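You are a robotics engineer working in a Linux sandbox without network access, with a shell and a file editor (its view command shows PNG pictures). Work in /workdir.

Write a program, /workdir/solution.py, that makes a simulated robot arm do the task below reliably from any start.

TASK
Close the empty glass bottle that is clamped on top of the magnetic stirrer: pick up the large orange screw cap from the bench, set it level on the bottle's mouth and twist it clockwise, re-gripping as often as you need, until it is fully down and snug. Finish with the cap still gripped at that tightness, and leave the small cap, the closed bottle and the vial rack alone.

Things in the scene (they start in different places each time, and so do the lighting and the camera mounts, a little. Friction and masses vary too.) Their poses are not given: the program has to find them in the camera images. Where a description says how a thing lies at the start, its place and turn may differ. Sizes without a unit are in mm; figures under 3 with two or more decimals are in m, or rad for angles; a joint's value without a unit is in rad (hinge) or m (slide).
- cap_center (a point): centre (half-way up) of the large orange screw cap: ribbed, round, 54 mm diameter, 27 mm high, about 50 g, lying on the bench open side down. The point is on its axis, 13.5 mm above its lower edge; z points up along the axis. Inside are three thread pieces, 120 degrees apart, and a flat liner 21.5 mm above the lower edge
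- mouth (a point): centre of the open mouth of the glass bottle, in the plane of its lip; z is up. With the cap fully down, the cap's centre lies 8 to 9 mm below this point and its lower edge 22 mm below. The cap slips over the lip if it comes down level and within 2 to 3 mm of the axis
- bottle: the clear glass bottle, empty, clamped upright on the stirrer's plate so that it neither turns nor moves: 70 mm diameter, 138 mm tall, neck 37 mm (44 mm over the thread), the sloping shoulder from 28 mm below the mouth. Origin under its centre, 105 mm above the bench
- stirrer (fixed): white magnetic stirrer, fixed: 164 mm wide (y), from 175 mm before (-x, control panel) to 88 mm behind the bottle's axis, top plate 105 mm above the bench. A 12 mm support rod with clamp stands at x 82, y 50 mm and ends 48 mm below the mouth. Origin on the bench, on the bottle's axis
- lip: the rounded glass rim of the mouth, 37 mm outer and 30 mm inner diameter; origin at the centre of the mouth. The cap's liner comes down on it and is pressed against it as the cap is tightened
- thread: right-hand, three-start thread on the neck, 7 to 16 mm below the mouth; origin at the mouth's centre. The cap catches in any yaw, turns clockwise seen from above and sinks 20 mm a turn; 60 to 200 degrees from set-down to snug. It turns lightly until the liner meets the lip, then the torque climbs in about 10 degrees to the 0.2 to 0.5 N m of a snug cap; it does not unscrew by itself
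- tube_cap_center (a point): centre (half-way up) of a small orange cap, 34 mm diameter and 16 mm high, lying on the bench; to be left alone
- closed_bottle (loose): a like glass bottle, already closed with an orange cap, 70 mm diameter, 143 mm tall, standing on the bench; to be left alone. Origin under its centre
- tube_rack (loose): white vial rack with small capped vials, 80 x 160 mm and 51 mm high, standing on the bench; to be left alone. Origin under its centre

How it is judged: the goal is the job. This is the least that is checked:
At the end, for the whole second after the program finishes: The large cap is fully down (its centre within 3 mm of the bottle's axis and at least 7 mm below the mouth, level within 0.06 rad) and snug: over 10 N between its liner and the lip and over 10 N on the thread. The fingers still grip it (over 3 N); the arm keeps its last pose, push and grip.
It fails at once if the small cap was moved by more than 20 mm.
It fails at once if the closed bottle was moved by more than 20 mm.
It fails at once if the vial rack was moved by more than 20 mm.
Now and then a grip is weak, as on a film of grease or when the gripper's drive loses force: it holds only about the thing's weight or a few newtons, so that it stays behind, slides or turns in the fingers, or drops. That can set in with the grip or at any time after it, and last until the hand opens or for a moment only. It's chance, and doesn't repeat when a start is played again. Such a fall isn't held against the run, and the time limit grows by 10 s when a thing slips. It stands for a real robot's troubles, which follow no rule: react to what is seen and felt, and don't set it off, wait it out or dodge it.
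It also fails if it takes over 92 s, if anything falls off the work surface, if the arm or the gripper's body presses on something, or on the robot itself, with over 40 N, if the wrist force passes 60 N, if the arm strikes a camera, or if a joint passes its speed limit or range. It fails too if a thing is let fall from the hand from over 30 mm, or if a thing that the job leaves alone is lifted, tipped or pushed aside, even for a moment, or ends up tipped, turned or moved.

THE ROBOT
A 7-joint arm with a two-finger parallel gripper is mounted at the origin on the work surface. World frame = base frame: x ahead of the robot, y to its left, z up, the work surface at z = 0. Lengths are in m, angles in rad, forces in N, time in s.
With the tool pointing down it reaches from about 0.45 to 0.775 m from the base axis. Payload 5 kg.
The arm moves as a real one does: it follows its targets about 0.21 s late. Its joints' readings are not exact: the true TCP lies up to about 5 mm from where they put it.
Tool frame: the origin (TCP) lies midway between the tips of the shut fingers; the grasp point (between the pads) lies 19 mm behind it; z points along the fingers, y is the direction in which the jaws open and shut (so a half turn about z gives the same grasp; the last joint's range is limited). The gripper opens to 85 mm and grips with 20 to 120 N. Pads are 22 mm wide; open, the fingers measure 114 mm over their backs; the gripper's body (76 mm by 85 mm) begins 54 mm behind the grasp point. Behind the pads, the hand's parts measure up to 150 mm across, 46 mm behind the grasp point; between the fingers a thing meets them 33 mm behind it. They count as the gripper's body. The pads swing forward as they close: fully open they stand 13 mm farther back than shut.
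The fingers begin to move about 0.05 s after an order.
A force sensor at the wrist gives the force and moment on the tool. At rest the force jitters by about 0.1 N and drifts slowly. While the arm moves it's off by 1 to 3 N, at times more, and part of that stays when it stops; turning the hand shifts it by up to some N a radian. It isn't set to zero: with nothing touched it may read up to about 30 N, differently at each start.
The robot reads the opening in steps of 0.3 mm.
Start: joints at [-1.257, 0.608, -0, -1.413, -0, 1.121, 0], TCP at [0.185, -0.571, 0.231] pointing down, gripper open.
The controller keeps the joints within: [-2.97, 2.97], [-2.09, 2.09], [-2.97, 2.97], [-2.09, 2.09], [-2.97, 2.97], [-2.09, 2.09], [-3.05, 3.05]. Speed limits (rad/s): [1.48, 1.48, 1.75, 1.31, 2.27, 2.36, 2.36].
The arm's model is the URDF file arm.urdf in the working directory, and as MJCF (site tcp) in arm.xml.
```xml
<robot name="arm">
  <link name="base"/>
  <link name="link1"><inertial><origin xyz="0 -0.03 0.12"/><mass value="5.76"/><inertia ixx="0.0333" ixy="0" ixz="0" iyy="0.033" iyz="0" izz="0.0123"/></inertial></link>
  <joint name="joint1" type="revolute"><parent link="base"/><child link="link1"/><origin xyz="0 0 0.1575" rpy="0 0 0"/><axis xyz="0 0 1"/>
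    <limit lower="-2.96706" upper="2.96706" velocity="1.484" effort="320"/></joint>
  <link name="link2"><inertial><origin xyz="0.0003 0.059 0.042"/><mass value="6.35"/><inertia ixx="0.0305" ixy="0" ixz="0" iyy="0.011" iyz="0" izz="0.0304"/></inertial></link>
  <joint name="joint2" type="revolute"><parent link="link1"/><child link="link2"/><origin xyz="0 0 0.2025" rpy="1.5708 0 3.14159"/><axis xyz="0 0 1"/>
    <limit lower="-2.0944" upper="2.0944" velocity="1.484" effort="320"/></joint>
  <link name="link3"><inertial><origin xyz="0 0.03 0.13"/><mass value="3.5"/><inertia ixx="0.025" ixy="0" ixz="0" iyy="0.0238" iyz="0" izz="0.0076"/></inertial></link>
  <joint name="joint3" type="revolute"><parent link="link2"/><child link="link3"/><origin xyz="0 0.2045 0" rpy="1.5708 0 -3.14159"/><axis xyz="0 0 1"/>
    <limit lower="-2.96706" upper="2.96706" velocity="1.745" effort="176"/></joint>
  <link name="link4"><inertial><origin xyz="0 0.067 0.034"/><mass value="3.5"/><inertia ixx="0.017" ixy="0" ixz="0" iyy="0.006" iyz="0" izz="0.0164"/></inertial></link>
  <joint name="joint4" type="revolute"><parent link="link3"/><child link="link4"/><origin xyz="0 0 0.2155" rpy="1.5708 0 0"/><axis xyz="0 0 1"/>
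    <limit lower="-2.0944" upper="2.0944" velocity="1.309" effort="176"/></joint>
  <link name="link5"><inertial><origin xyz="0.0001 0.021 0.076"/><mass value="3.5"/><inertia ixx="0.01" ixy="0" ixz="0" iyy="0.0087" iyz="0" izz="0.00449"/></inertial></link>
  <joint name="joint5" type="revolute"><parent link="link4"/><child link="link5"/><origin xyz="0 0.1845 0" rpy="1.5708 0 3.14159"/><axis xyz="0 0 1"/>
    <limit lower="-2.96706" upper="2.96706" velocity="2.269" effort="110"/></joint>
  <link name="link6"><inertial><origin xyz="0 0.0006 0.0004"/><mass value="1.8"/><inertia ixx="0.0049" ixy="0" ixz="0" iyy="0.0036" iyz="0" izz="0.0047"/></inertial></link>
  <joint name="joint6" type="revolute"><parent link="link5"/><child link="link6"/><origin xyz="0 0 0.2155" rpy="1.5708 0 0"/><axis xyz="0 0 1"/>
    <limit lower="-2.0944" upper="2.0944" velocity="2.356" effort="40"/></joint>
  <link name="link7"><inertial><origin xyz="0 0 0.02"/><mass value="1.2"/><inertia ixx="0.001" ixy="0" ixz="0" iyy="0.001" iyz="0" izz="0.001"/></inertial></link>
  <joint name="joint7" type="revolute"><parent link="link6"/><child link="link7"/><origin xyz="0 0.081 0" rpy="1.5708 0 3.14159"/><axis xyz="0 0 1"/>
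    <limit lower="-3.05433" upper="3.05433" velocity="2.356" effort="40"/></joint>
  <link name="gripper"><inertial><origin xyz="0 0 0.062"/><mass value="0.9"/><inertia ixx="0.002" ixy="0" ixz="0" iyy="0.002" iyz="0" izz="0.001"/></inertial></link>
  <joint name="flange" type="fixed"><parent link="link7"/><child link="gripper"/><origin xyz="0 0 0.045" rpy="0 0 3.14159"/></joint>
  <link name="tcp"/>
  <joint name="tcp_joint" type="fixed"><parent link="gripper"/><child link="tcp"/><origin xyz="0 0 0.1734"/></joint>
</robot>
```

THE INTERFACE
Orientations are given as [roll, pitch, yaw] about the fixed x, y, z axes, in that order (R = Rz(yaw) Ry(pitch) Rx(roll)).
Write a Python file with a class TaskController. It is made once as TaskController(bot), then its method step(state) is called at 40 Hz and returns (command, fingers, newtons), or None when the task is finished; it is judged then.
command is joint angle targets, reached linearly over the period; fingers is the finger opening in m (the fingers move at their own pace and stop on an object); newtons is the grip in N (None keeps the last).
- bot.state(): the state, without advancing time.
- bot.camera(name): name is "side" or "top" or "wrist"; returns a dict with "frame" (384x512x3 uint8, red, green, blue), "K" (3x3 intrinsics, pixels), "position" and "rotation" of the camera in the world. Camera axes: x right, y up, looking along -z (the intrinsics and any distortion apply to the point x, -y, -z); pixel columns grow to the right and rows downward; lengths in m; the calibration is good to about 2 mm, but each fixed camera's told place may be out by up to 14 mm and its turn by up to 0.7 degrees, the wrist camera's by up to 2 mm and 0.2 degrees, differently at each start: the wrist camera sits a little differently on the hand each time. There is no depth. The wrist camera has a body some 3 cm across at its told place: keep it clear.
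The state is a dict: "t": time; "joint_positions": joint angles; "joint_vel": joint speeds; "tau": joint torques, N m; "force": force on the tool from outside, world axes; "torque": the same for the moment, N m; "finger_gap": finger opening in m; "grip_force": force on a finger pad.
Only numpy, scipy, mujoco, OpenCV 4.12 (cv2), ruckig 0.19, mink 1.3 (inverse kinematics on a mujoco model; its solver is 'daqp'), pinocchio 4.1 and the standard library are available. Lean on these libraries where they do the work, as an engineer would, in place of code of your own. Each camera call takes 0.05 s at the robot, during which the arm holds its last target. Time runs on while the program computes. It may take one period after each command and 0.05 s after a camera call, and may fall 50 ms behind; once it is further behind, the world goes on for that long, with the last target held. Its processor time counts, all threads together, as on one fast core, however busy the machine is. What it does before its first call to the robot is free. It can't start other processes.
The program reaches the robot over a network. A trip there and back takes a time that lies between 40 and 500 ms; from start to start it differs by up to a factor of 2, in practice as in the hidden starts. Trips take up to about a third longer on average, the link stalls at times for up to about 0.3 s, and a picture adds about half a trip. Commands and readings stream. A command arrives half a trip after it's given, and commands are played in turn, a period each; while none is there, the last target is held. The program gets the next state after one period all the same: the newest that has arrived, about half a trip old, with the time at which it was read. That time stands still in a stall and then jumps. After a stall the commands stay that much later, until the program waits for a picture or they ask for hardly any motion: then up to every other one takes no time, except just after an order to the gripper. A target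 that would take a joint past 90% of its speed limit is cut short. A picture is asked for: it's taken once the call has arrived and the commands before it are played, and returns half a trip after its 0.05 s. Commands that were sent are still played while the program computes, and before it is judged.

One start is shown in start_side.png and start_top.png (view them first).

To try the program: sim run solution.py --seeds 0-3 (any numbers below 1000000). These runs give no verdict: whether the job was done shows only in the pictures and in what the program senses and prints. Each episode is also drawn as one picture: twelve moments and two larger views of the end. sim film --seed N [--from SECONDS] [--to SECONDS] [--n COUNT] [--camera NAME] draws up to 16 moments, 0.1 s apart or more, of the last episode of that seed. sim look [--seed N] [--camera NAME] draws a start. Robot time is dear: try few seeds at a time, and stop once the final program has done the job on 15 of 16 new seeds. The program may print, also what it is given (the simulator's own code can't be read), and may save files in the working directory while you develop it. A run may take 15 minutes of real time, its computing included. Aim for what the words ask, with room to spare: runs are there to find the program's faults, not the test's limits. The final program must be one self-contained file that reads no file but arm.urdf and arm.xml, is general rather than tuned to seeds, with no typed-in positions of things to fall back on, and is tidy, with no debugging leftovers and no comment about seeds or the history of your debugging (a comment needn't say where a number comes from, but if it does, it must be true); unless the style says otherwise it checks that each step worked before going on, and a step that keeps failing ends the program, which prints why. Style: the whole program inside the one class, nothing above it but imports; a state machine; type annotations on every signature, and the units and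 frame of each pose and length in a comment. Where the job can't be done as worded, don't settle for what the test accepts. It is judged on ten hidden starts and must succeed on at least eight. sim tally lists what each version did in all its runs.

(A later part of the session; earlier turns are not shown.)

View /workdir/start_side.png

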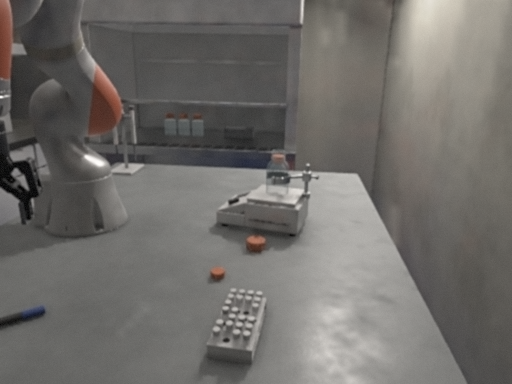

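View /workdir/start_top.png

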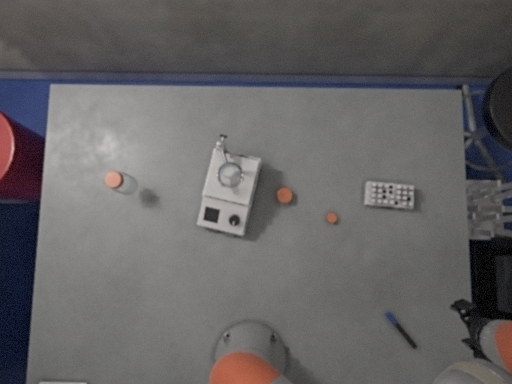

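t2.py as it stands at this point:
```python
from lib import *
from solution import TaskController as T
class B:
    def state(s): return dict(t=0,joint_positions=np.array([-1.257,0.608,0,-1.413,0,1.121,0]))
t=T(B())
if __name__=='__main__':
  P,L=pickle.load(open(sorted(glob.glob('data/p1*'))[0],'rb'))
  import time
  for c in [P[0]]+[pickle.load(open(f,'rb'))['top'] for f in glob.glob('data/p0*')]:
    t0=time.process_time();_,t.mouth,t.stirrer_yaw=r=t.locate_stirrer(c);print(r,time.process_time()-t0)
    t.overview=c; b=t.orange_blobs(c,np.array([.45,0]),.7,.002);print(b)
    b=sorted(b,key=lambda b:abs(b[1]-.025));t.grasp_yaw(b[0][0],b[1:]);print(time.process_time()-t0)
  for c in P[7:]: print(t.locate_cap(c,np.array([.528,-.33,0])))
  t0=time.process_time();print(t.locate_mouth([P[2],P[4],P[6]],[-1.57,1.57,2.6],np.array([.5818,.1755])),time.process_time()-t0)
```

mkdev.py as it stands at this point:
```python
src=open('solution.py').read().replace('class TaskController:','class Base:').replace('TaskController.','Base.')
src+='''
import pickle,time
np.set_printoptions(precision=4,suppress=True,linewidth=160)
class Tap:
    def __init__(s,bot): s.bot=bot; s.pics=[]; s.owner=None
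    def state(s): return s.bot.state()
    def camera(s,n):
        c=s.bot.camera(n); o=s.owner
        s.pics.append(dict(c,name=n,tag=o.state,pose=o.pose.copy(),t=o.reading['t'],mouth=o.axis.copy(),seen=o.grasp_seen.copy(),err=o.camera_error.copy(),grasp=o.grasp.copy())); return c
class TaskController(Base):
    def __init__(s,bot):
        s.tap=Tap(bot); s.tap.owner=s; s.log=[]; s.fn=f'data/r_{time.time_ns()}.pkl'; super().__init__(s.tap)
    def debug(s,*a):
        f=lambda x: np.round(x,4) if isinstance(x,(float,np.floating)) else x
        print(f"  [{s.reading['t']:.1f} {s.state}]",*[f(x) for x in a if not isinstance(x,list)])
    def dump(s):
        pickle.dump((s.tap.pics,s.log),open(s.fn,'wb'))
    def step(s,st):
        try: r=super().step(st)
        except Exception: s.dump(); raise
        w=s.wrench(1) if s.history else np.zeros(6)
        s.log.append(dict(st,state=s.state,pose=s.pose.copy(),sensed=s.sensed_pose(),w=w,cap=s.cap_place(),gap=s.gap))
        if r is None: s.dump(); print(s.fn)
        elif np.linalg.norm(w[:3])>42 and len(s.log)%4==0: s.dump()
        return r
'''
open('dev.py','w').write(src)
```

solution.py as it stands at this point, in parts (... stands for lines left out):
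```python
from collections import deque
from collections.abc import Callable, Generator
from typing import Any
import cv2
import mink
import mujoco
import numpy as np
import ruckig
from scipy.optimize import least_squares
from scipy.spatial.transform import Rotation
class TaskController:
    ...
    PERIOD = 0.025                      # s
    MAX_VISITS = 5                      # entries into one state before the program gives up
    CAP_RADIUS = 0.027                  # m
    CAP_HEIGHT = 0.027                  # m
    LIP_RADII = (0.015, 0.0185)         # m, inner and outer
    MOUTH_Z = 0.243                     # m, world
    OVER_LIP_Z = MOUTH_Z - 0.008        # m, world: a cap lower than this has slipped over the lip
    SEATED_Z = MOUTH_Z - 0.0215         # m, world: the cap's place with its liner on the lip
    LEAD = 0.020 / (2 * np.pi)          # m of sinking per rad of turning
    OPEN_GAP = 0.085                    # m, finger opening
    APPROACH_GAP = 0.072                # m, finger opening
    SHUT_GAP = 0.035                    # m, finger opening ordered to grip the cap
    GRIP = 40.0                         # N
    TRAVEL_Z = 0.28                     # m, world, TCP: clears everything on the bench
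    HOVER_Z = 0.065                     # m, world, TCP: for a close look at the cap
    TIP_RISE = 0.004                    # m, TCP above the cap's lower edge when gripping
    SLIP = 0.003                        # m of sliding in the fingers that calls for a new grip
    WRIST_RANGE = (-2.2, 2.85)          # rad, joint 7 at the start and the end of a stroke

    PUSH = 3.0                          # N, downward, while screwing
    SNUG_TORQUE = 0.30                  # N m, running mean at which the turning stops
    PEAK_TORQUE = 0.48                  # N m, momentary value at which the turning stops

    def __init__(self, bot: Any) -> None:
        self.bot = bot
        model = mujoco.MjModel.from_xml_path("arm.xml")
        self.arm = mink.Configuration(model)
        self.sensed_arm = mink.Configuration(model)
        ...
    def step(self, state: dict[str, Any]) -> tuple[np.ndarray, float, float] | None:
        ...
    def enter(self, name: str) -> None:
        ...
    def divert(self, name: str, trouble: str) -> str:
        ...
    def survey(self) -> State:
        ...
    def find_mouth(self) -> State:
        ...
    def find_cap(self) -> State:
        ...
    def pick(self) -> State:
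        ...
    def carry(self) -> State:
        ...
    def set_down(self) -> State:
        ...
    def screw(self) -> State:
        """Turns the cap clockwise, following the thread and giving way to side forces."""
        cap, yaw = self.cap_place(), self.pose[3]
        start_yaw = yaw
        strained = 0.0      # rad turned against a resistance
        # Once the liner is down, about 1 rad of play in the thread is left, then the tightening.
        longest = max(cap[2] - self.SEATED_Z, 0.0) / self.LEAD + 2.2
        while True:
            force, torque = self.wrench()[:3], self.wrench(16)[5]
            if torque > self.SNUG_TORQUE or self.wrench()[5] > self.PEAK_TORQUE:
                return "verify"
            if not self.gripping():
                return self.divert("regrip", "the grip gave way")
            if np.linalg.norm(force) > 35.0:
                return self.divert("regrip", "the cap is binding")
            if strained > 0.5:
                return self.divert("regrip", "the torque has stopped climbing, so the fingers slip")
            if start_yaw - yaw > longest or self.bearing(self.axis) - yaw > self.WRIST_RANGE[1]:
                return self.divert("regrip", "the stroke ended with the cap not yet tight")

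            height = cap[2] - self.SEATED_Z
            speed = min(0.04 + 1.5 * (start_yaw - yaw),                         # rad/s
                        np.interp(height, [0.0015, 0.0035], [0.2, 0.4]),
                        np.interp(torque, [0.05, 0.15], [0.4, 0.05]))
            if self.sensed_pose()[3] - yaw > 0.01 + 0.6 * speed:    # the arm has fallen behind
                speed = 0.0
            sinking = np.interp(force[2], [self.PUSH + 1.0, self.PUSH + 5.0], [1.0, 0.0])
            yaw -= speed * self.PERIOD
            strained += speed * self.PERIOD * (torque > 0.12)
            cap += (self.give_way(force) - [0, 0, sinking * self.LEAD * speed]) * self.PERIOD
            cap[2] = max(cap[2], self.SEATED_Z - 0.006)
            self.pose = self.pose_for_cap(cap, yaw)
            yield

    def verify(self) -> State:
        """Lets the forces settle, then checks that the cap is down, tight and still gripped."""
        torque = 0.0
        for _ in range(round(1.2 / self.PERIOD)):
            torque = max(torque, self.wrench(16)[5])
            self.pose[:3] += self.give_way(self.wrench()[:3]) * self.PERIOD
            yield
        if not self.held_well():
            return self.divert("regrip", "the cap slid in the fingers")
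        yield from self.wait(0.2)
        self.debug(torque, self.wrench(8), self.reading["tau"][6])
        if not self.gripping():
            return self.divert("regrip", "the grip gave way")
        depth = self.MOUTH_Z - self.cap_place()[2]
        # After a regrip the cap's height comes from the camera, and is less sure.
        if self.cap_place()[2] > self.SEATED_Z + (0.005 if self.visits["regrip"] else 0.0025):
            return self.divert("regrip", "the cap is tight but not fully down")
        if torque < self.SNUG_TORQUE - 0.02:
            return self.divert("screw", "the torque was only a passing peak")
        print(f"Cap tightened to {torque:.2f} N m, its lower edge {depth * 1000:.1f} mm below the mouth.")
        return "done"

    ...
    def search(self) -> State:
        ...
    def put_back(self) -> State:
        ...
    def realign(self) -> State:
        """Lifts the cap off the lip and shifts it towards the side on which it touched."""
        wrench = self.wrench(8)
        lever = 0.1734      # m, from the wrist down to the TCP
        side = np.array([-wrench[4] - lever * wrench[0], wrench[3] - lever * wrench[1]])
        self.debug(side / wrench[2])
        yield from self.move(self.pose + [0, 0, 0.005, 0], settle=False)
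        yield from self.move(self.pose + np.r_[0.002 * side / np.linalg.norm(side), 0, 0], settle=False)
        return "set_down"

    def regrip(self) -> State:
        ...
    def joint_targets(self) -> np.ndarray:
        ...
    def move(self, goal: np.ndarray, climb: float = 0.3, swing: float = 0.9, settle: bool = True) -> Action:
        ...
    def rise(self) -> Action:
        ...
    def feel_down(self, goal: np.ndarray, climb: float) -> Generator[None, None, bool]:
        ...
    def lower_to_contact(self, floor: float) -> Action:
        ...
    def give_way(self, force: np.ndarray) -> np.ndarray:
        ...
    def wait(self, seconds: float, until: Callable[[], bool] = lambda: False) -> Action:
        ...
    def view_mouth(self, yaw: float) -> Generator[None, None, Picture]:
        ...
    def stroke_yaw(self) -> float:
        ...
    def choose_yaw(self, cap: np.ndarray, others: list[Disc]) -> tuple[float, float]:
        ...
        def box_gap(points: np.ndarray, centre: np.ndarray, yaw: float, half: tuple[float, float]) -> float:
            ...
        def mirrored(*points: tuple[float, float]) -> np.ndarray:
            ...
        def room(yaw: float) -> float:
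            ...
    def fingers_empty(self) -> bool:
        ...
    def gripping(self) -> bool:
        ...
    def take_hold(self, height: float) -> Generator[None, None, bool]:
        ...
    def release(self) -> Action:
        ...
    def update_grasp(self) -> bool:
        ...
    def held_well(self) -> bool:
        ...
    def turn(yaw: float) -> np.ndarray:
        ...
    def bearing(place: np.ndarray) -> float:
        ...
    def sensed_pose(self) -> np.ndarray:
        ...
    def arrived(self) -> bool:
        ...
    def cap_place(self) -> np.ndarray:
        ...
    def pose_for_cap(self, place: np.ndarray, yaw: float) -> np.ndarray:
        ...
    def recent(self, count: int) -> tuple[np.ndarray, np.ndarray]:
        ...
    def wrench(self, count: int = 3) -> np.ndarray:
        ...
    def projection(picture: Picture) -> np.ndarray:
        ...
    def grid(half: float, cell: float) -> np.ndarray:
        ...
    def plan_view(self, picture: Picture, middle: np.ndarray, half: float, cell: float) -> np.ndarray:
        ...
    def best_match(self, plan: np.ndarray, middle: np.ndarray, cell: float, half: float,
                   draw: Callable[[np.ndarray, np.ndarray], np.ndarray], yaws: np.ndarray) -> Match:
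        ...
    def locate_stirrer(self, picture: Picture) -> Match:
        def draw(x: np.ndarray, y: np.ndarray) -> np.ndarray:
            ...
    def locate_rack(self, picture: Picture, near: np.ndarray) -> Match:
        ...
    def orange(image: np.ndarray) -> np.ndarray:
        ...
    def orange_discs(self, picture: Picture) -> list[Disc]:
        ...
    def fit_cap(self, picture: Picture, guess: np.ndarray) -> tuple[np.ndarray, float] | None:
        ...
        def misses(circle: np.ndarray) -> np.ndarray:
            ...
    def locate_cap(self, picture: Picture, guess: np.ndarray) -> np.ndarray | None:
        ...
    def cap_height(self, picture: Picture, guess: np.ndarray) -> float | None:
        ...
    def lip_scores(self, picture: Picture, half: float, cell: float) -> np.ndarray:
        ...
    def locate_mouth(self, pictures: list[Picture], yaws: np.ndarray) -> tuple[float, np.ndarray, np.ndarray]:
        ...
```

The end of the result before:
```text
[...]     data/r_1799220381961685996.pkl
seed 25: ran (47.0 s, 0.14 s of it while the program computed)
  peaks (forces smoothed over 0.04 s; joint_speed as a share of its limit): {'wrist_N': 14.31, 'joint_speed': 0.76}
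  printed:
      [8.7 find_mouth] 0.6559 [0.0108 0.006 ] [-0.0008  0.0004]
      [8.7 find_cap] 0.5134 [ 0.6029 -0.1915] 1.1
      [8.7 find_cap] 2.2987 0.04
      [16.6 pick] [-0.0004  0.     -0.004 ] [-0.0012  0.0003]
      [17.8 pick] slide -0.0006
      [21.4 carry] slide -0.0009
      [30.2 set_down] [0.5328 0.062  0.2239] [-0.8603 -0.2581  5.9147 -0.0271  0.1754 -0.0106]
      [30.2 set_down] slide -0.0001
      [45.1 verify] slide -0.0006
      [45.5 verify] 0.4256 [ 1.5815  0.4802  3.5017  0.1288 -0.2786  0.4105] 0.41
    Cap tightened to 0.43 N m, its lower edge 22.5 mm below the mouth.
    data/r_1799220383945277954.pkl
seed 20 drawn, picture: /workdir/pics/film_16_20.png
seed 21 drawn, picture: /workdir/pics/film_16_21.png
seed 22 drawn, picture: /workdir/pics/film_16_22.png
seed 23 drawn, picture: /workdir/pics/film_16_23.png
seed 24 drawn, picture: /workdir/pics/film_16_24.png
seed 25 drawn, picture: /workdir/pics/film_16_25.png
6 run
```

```bash
cd /workdir; python - <<'E'
from t2 import *
t.debug=lambda *a:None
fs=sorted(glob.glob('data/r_*'))[-6:]
rows=[];g=np.arange(-50,0,.05)
for f in fs:
    P,L=pickle.load(open(f,'rb')); L=[l for l in L if l['state'] in('screw','verify','done')]
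    y=np.degrees([l['sensed'][3] for l in L]); T=np.array([l['w'][5] for l in L]); a=np.maximum.accumulate(y[-1]-y)
    m=np.convolve(T,np.ones(16)/16)[:len(T)]
    print(f'turn {y[0]-y[-1]:.0f} deg, from 0.1: {-a[np.argmax(m>.1)]:.1f} deg, peak {T.max():.2f}', 'R', [round(t.fit_cap(c,np.r_[c['pose'][:2],max(c['pose'][2]-.004,0) if c['pose'][2]<.03 or c['tag'] not in('pick','find_cap') else 0])[1]*1e3,1) for c in P if c['tag'] not in('survey','find_mouth')])
    rows.append(('T vs deg',np.c_[np.interp(g,a,T),np.interp(g,a,m)]))
plot(g,rows)
E
```

View /workdir/m1.png

```text
turn 130 deg, from 0.1: 12.0 deg, peak 0.34 R [np.float64(26.6), np.float64(26.1), np.float64(26.2), np.float64(26.1), np.float64(25.6), np.float64(25.5), np.float64(26.2)]
turn 106 deg, from 0.1: 18.7 deg, peak 0.46 R [np.float64(26.5), np.float64(26.4), np.float64(26.7), np.float64(26.6), np.float64(26.1), np.float64(26.0), np.float64(26.0)]
turn 182 deg, from 0.1: 17.8 deg, peak 0.46 R [np.float64(26.5), np.float64(26.1), np.float64(26.0), np.float64(25.9), np.float64(25.3), np.float64(25.2), np.float64(25.0)]
turn 197 deg, from 0.1: 19.0 deg, peak 0.43 R [np.float64(26.4), np.float64(26.1), np.float64(26.3), np.float64(26.2), np.float64(25.7), np.float64(25.6), np.float64(25.5)]
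turn 139 deg, from 0.1: 11.0 deg, peak 0.34 R [np.float64(26.8), np.float64(26.2), np.float64(25.9), np.float64(25.7), np.float64(25.4), np.float64(25.3), np.float64(25.2)]
turn 116 deg, from 0.1: 18.5 deg, peak 0.46 R [np.float64(26.3), np.float64(26.1), np.float64(26.3), np.float64(26.3), np.float64(25.5), np.float64(25.5), np.float64(25.6)]
```

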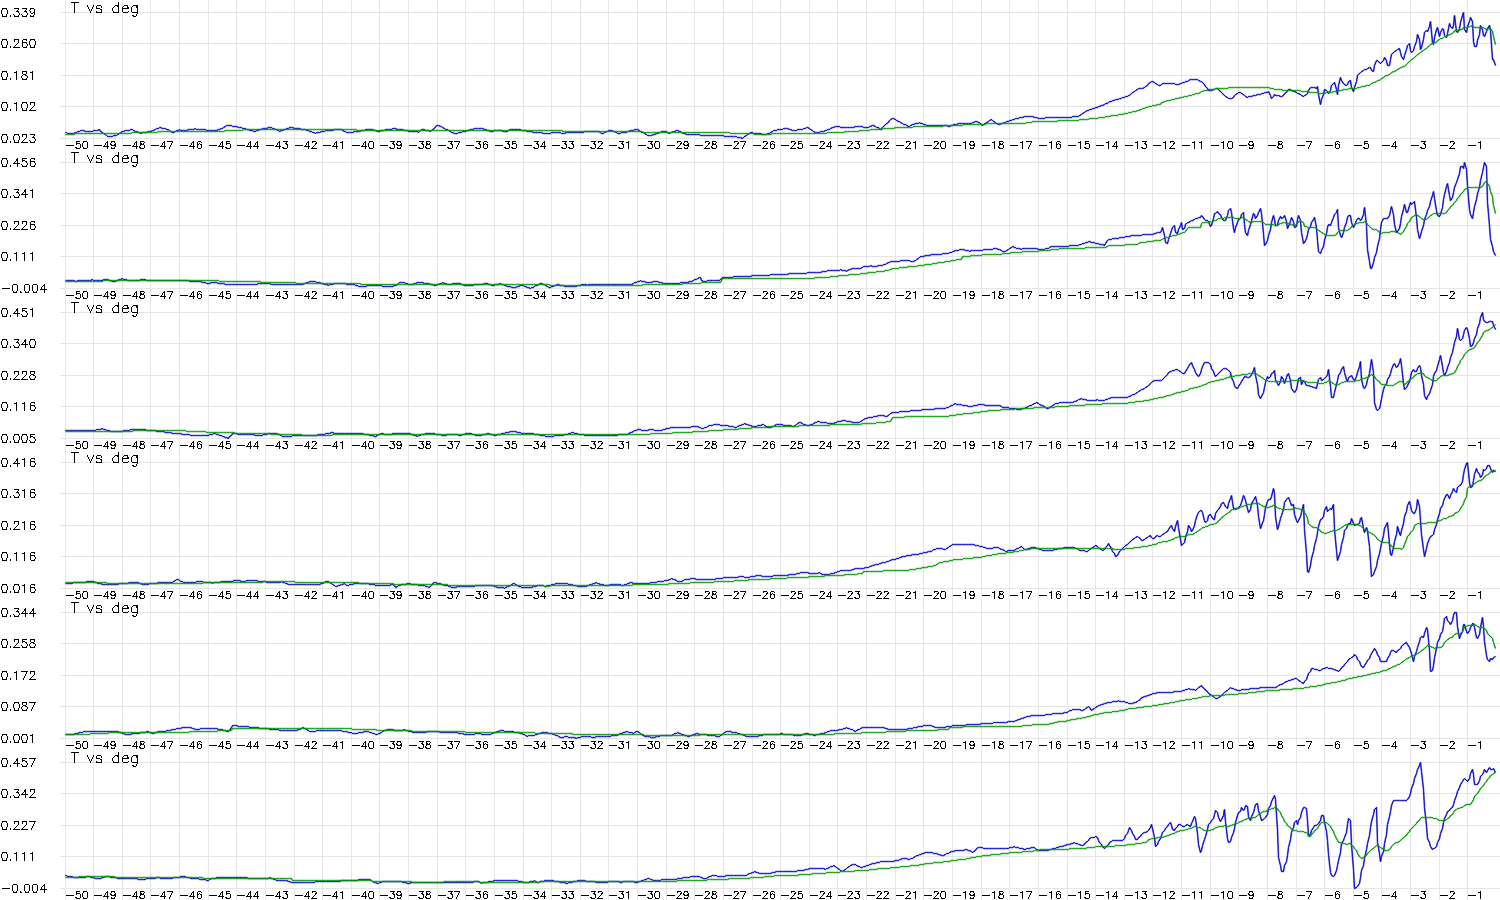

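```bash
cd /workdir; python - <<'E'
import re
s=open('solution.py').read()
def rep(a,b):
    global s
    assert s.count(a)==1,a
    s=s.replace(a,b)
rep("    SNUG_TORQUE = 0.30                  # N m, running mean at which the turning stops\n",
    "    LEAST_TORQUE = 0.28                 # N m, running mean that counts as snug\n    SNUG_TORQUE = 0.33                  # N m, running mean at which the turning stops\n")
rep("if torque < self.SNUG_TORQUE - 0.02:","if torque < self.LEAST_TORQUE:")
rep("[0.05, 0.15], [0.4, 0.05]","[0.05, 0.15, 0.25], [0.4, 0.06, 0.04]")
rep("strained > 0.5","strained > 0.7")
rep("""        print(f"Cap tightened to {torque:.2f} N m, its lower edge {depth * 1000:.1f} mm below the mouth.")
""","""        print(f"Cap tightened to {torque:.2f} N m, its lower edge {depth * 1000:.1f} mm below the mouth, "
              f"gripped with {self.reading['grip_force']:.0f} N.")
""")
rep("            height = cap[2] - self.SEATED_Z\n","            height = cap[2] - self.SEATED_Z     # m still to sink\n")
rep("            sinking = np.interp(","            # The hand sinks with the thread, until a growing push shows that the liner is down.\n            sinking = np.interp(")
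rep("        side = np.array([-wrench[4]","        # The push times the offset of the contact from the cap's axis (world xy, N m).\n        side = np.array([-wrench[4]")
open('work.py','w').write(s)
s=re.sub(r"^ *self\.debug\(.*\n","",s,flags=re.M)
open('solution.py','w').write(s)
E
sed -i "s/open('solution.py')/open('work.py')/" mkdev.py; python mkdev.py; grep -c debug solution.py; sed -n 60,290p solution.py; sim run solution.py --seeds 100-107
```

```text
0
    PEAK_TORQUE = 0.48                  # N m, momentary value at which the turning stops

    def __init__(self, bot: Any) -> None:
        self.bot = bot
        model = mujoco.MjModel.from_xml_path("arm.xml")
        self.arm = mink.Configuration(model)
        self.sensed_arm = mink.Configuration(model)
        self.tcp_task = mink.FrameTask("tcp", "site", position_cost=1.0, orientation_cost=1.0)
        self.elbow_task = mink.PostureTask(model, cost=[0, 0, 0.1, 0, 0, 0, 0])
        self.elbow_task.set_target(np.zeros(7))

        self.reading: dict[str, Any] = bot.state()
        self.arm.update(self.reading["joint_positions"])
        self.pose = self.sensed_pose()          # ordered pose, world
        self.park = self.pose.copy()            # pose out of the top camera's way, world
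        self.gap = self.OPEN_GAP                # ordered finger opening, m
        self.history: deque[np.ndarray] = deque(maxlen=800)     # rows of [yaw, raw wrench]
        self.bias = np.zeros((3, 6))            # wrench offset per [1, cos yaw, sin yaw]

        self.overview: dict[str, Any] = {}      # the latest top picture
        self.overview_axis = np.zeros(2)        # the bottle's axis as seen in it, world xy, m
        self.axis = np.zeros(2)                 # the bottle's axis, world xy, m
        self.stirrer_yaw = 0.0                  # world, rad
        self.camera_error = np.zeros(2)         # wrist camera, seen minus true, hand xy, m
        self.pick_pose = np.zeros(4)            # pose at which the cap is picked up, world
        self.grasp = np.zeros(3)                # the gripped cap's place, hand, m
        self.grasp_seen = np.zeros(2)           # its axis as the camera sees it, hand xy, m

        self.states: dict[str, Callable[[], TaskController.State]] = {
            state.__name__: state for state in (
                self.survey, self.find_mouth, self.find_cap, self.pick, self.carry, self.set_down,
                self.screw, self.verify, self.search, self.put_back, self.realign, self.regrip)}
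        self.visits = dict.fromkeys(self.states, 0)
        self.trouble = ""
        self.state = "survey"
        self.running = self.survey()

    def step(self, state: dict[str, Any]) -> tuple[np.ndarray, float, float] | None:
        self.reading = state
        self.history.append(np.r_[self.sensed_pose()[3], state["force"], state["torque"]])
        while self.state in self.states:
            try:
                next(self.running)
                return self.joint_targets(), self.gap, self.GRIP
            except StopIteration as end:
                self.enter(end.value)
        return None

    def enter(self, name: str) -> None:
        if name in self.states:
            self.visits[name] += 1
            self.running = self.states[name]()
            if self.visits[name] > self.MAX_VISITS:
                name = self.divert("failed", f"{name} keeps failing ({self.trouble})")
        self.state = name

    def divert(self, name: str, trouble: str) -> str:
        """Prints why the usual order is left, and returns the state to go to."""
        self.trouble = trouble
        print(f"{self.reading['t']:.1f} s, {self.state}: {trouble} -> {name}")
        return name

    # ---------------------------------------------------------------- the usual states

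    def survey(self) -> State:
        """Finds the stirrer, and so roughly the bottle, in the top picture."""
        self.overview = self.bot.camera("top")
        score, self.overview_axis, self.stirrer_yaw = self.locate_stirrer(self.overview)
        if score < 0.4:
            return self.divert("survey", "the stirrer is not in sight")
        self.axis = self.overview_axis
        yield from self.rise()
        return "find_mouth"

    def find_mouth(self) -> State:
        """Looks at the lip from three sides, which also calibrates camera and force sensor."""
        bearing = self.bearing(self.axis)
        sides = np.array([-np.pi / 2, np.pi / 2, 2.7]) - 0.2 * (self.visits["find_mouth"] - 1)
        yaws = np.clip(self.stirrer_yaw + sides, bearing - 2.7, bearing + 2.7)
        pictures = [(yield from self.view_mouth(yaws[0]))]
        self.history.clear()
        for yaw in yaws[1:]:
            pictures.append((yield from self.view_mouth(yaw)))
        self.bias = np.linalg.lstsq(*self.recent(len(self.history)), rcond=None)[0]
        score, shift, self.camera_error = self.locate_mouth(pictures, yaws)
        if score < 0.4:
            return self.divert("find_mouth", "the lip is not clear in the pictures")
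        self.axis = self.axis + shift
        if np.linalg.norm(shift) > 0.02:
            return self.divert("find_mouth", "the pictures were taken too far off the axis")
        return "find_cap"

    def find_cap(self) -> State:
        """Visits the orange things of the top picture until one is the large cap on the bench."""
        discs = [(centre + self.axis - self.overview_axis, radius)
                 for centre, radius in self.orange_discs(self.overview)]
        discs = [disc for disc in discs if 0.42 < np.linalg.norm(disc[0]) < 0.785]
        for centre, _ in sorted(discs, key=lambda disc: abs(disc[1] - self.CAP_RADIUS)):
            yaw, clearance = self.choose_yaw(centre, [d for d in discs if d[0] is not centre])
            yield from self.rise()
            yield from self.move(np.r_[centre, self.TRAVEL_Z, yaw])
            seen = self.locate_cap(self.bot.camera("wrist"), np.r_[centre, 0.0])
            if seen is None:
                continue
            if clearance < -0.01:
                return self.divert("failed", "there is no room for the fingers round the cap")
            self.pick_pose = np.r_[seen, self.TIP_RISE, yaw]
            return "pick"
        return self.divert("search", "no large cap lies flat on the bench within reach")

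    def pick(self) -> State:
        """Centres the hand over the cap, grips it and lifts it a little."""
        self.gap = self.APPROACH_GAP
        spot, yaw = self.pick_pose[:2], self.pick_pose[3]
        if not (yield from self.feel_down(np.r_[spot, self.HOVER_Z, yaw], 0.3)):
            return self.divert("search", "the hand touched something above the cap")
        seen = self.locate_cap(self.bot.camera("wrist"), np.r_[spot, 0.0])
        if seen is None or np.linalg.norm(seen - spot) > 0.015:
            return self.divert("search", "the cap is not where it was")
        self.pick_pose[:2] = seen - self.turn(yaw) @ self.camera_error
        yield from self.move(np.r_[self.pick_pose[:2], self.HOVER_Z - 0.02, yaw], settle=False)
        if not (yield from self.feel_down(self.pick_pose, 0.04)):
            yield from self.move(self.pose + [0, 0, 0.02, 0])
            return self.divert("pick", "the fingers touched something beside the cap")
        if not (yield from self.take_hold(0.0)):
            yield from self.release()
            return self.divert("pick", "the fingers have no firm hold")
        self.grasp[0] = self.grasp_seen[0] - self.camera_error[0]
        yield from self.move(self.pose + [0, 0, 0.012, 0])
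        if self.fingers_empty():
            return self.divert("search", "the cap fell out of the hand")
        if not self.held_well():
            return self.divert("put_back", "the cap did not come up firmly")
        return "carry"

    def carry(self) -> State:
        """Brings the cap to just above the mouth, with the wrist wound back for the stroke."""
        yield from self.rise()
        if self.fingers_empty():
            return self.divert("search", "the cap fell on the way up")
        if not self.gripping():
            return self.divert("put_back", "the grip gave way on the way up")
        goal = self.pose_for_cap(np.r_[self.axis, 0.0], self.stroke_yaw())
        yield from self.move(np.r_[goal[:2], self.TRAVEL_Z, goal[3]], swing=0.5)
        if self.fingers_empty():
            return self.divert("regrip", "the cap fell on the way to the bottle")
        if not self.update_grasp():
            return self.divert("put_back", "the cap has shifted badly in the fingers")
        return "set_down"

    def set_down(self) -> State:
        """Lowers the cap over the lip until it rests on the thread."""
        above = np.r_[self.cap_place()[:2], self.MOUTH_Z + 0.004]
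        yield from self.move(self.pose_for_cap(above, self.pose[3]), climb=0.08)
        yield from self.lower_to_contact(self.SEATED_Z - 0.002)
        if not self.held_well():
            return self.divert("regrip", "the cap slid in the fingers")
        if self.cap_place()[2] > self.OVER_LIP_Z:
            return self.divert("realign", "the cap came down on the lip")
        return "screw"

    def screw(self) -> State:
        """Turns the cap clockwise, following the thread and giving way to side forces."""
        cap, yaw = self.cap_place(), self.pose[3]
        start_yaw = yaw
        strained = 0.0      # rad turned against a resistance
        # Once the liner is down, about 1 rad of play in the thread is left, then the tightening.
        longest = max(cap[2] - self.SEATED_Z, 0.0) / self.LEAD + 2.2
        while True:
            force, torque = self.wrench()[:3], self.wrench(16)[5]
            if torque > self.SNUG_TORQUE or self.wrench()[5] > self.PEAK_TORQUE:
                return "verify"
            if not self.gripping():
                return self.divert("regrip", "the grip gave way")
            if np.linalg.norm(force) > 35.0:
                return self.divert("regrip", "the cap is binding")
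            if strained > 0.7:
                return self.divert("regrip", "the torque has stopped climbing, so the fingers slip")
            if start_yaw - yaw > longest or self.bearing(self.axis) - yaw > self.WRIST_RANGE[1]:
                return self.divert("regrip", "the stroke ended with the cap not yet tight")

            height = cap[2] - self.SEATED_Z     # m still to sink
            speed = min(0.04 + 1.5 * (start_yaw - yaw),                         # rad/s
                        np.interp(height, [0.0015, 0.0035], [0.2, 0.4]),
                        np.interp(torque, [0.05, 0.15, 0.25], [0.4, 0.06, 0.04]))
            if self.sensed_pose()[3] - yaw > 0.01 + 0.6 * speed:    # the arm has fallen behind
                speed = 0.0
            # The hand sinks with the thread, until a growing push shows that the liner is down.
            sinking = np.interp(force[2], [self.PUSH + 1.0, self.PUSH + 5.0], [1.0, 0.0])
            yaw -= speed * self.PERIOD
            strained += speed * self.PERIOD * (torque > 0.12)
            cap += (self.give_way(force) - [0, 0, sinking * self.LEAD * speed]) * self.PERIOD
            cap[2] = max(cap[2], self.SEATED_Z - 0.006)
            self.pose = self.pose_for_cap(cap, yaw)
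            yield

    def verify(self) -> State:
        """Lets the forces settle, then checks that the cap is down, tight and still gripped."""
        torque = 0.0
        for _ in range(round(1.2 / self.PERIOD)):
            torque = max(torque, self.wrench(16)[5])
            self.pose[:3] += self.give_way(self.wrench()[:3]) * self.PERIOD
            yield
        if not self.held_well():
            return self.divert("regrip", "the cap slid in the fingers")
        yield from self.wait(0.2)
        if not self.gripping():
            return self.divert("regrip", "the grip gave way")
        depth = self.MOUTH_Z - self.cap_place()[2]
        # After a regrip the cap's height comes from the camera, and is less sure.
        if self.cap_place()[2] > self.SEATED_Z + (0.005 if self.visits["regrip"] else 0.0025):
            return self.divert("regrip", "the cap is tight but not fully down")
        if torque < self.LEAST_TORQUE:
            return self.divert("screw", "the torque was only a passing peak")
        print(f"Cap tightened to {torque:.2f} N m, its lower edge {depth * 1000:.1f} mm below the mouth, "
              f"gripped with {self.reading['grip_force']:.0f} N.")
        return "done"

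    # ---------------------------------------------------------------- recovery states

    def search(self) -> State:
        """Clears the top camera's view and takes a new picture of the bench."""
        yield from self.release()
        yield from self.rise()
        yield from self.move(np.r_[self.park[:2], self.TRAVEL_Z, self.park[3]])
        self.overview = self.bot.camera("top")
        return "find_cap"

    def put_back(self) -> State:
        """Sets a badly held cap down where it was picked up, and lets go."""
        if np.linalg.norm(self.pose[:2] - self.pick_pose[:2]) > 0.01:
seed 100: ran (47.99 s, 0.13 s of it while the program computed)
  peaks (forces smoothed over 0.04 s; joint_speed as a share of its limit): {'wrist_N': 12.37, 'joint_speed': 0.76}
  printed:
    Cap tightened to 0.44 N m, its lower edge 22.2 mm below the mouth, gripped with 42 N.
seed 101: ran (48.42 s, 0.09 s of it while the program computed)
  peaks (forces smoothed over 0.04 s; joint_speed as a share of its limit): {'wrist_N': 12.05, 'joint_speed': 0.76}
  printed:
    Cap tightened to 0.40 N m, its lower edge 22.3 mm below the mouth, gripped with 42 N.
seed 102: ran (46.75 s, 0.14 s of it while the program computed)
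  peaks (forces smoothed over 0.04 s; joint_speed as a share of its limit): {'wrist_N': 11.07, 'joint_speed': 0.76}
  printed:
    Cap tightened to 0.55 N m, its lower edge 22.3 mm below the mouth, gripped with 42 N.
seed 103: ran (47.68 s, 0.13 s of it while the program computed)
  peaks (forces smoothed over 0.04 s; joint_speed as a share of its limit): {'wrist_N': 14.84, 'joint_speed': 0.76}
  printed:
    Cap tightened to 0.36 N m, its lower edge 22.0 mm below the mouth, gripped with 42 N.
seed 104: ran (48.66 s, 0.15 s of it while the program computed)
  peaks (forces smoothed over 0.04 s; joint_speed as a share of its limit): {'wrist_N': 13.74, 'joint_speed': 0.76}
  printed:
    Cap tightened to 0.40 N m, its lower edge 21.9 mm below the mouth, gripped with 42 N.
seed 105: ran (61.73 s, 0.13 s of it while the program computed)
  peaks (forces smoothed over 0.04 s; joint_speed as a share of its limit): {'wrist_N': 13.34, 'joint_speed': 0.76}
  printed:
    9.0 s, find_mouth: the pictures were taken too far off the axis -> find_mouth
    Cap tightened to 0.40 N m, its lower edge 22.3 mm below the mouth, gripped with 42 N.
seed 106: ran (58.54 s, 0.13 s of it while the program computed)
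  peaks (forces smoothed over 0.04 s; joint_speed as a share of its limit): {'wrist_N': 12.02, 'joint_speed': 0.76}
  printed:
    46.9 s, verify: the cap slid in the fingers -> regrip
    Cap tightened to 0.39 N m, its lower edge 23.0 mm below the mouth, gripped with 41 N.
seed 107: ran (57.9 s, 0.12 s of it while the program computed)
  peaks (forces smoothed over 0.04 s; joint_speed as a share of its limit): {'wrist_N': 11.7, 'joint_speed': 0.76}
  printed:
    8.6 s, find_mouth: the pictures were taken too far off the axis -> find_mouth
    Cap tightened to 0.41 N m, its lower edge 22.1 mm below the mouth, gripped with 42 N.
seed 100 drawn, picture: /workdir/pics/film_24_100.png
seed 101 drawn, picture: /workdir/pics/film_24_101.png
seed 102 drawn, picture: /workdir/pics/film_24_102.png
seed 103 drawn, picture: /workdir/pics/film_24_103.png
seed 104 drawn, picture: /workdir/pics/film_24_104.png
seed 105 drawn, picture: /workdir/pics/film_24_105.png
seed 106 drawn, picture: /workdir/pics/film_24_106.png
seed 107 drawn, picture: /workdir/pics/film_24_107.png
8 run
```

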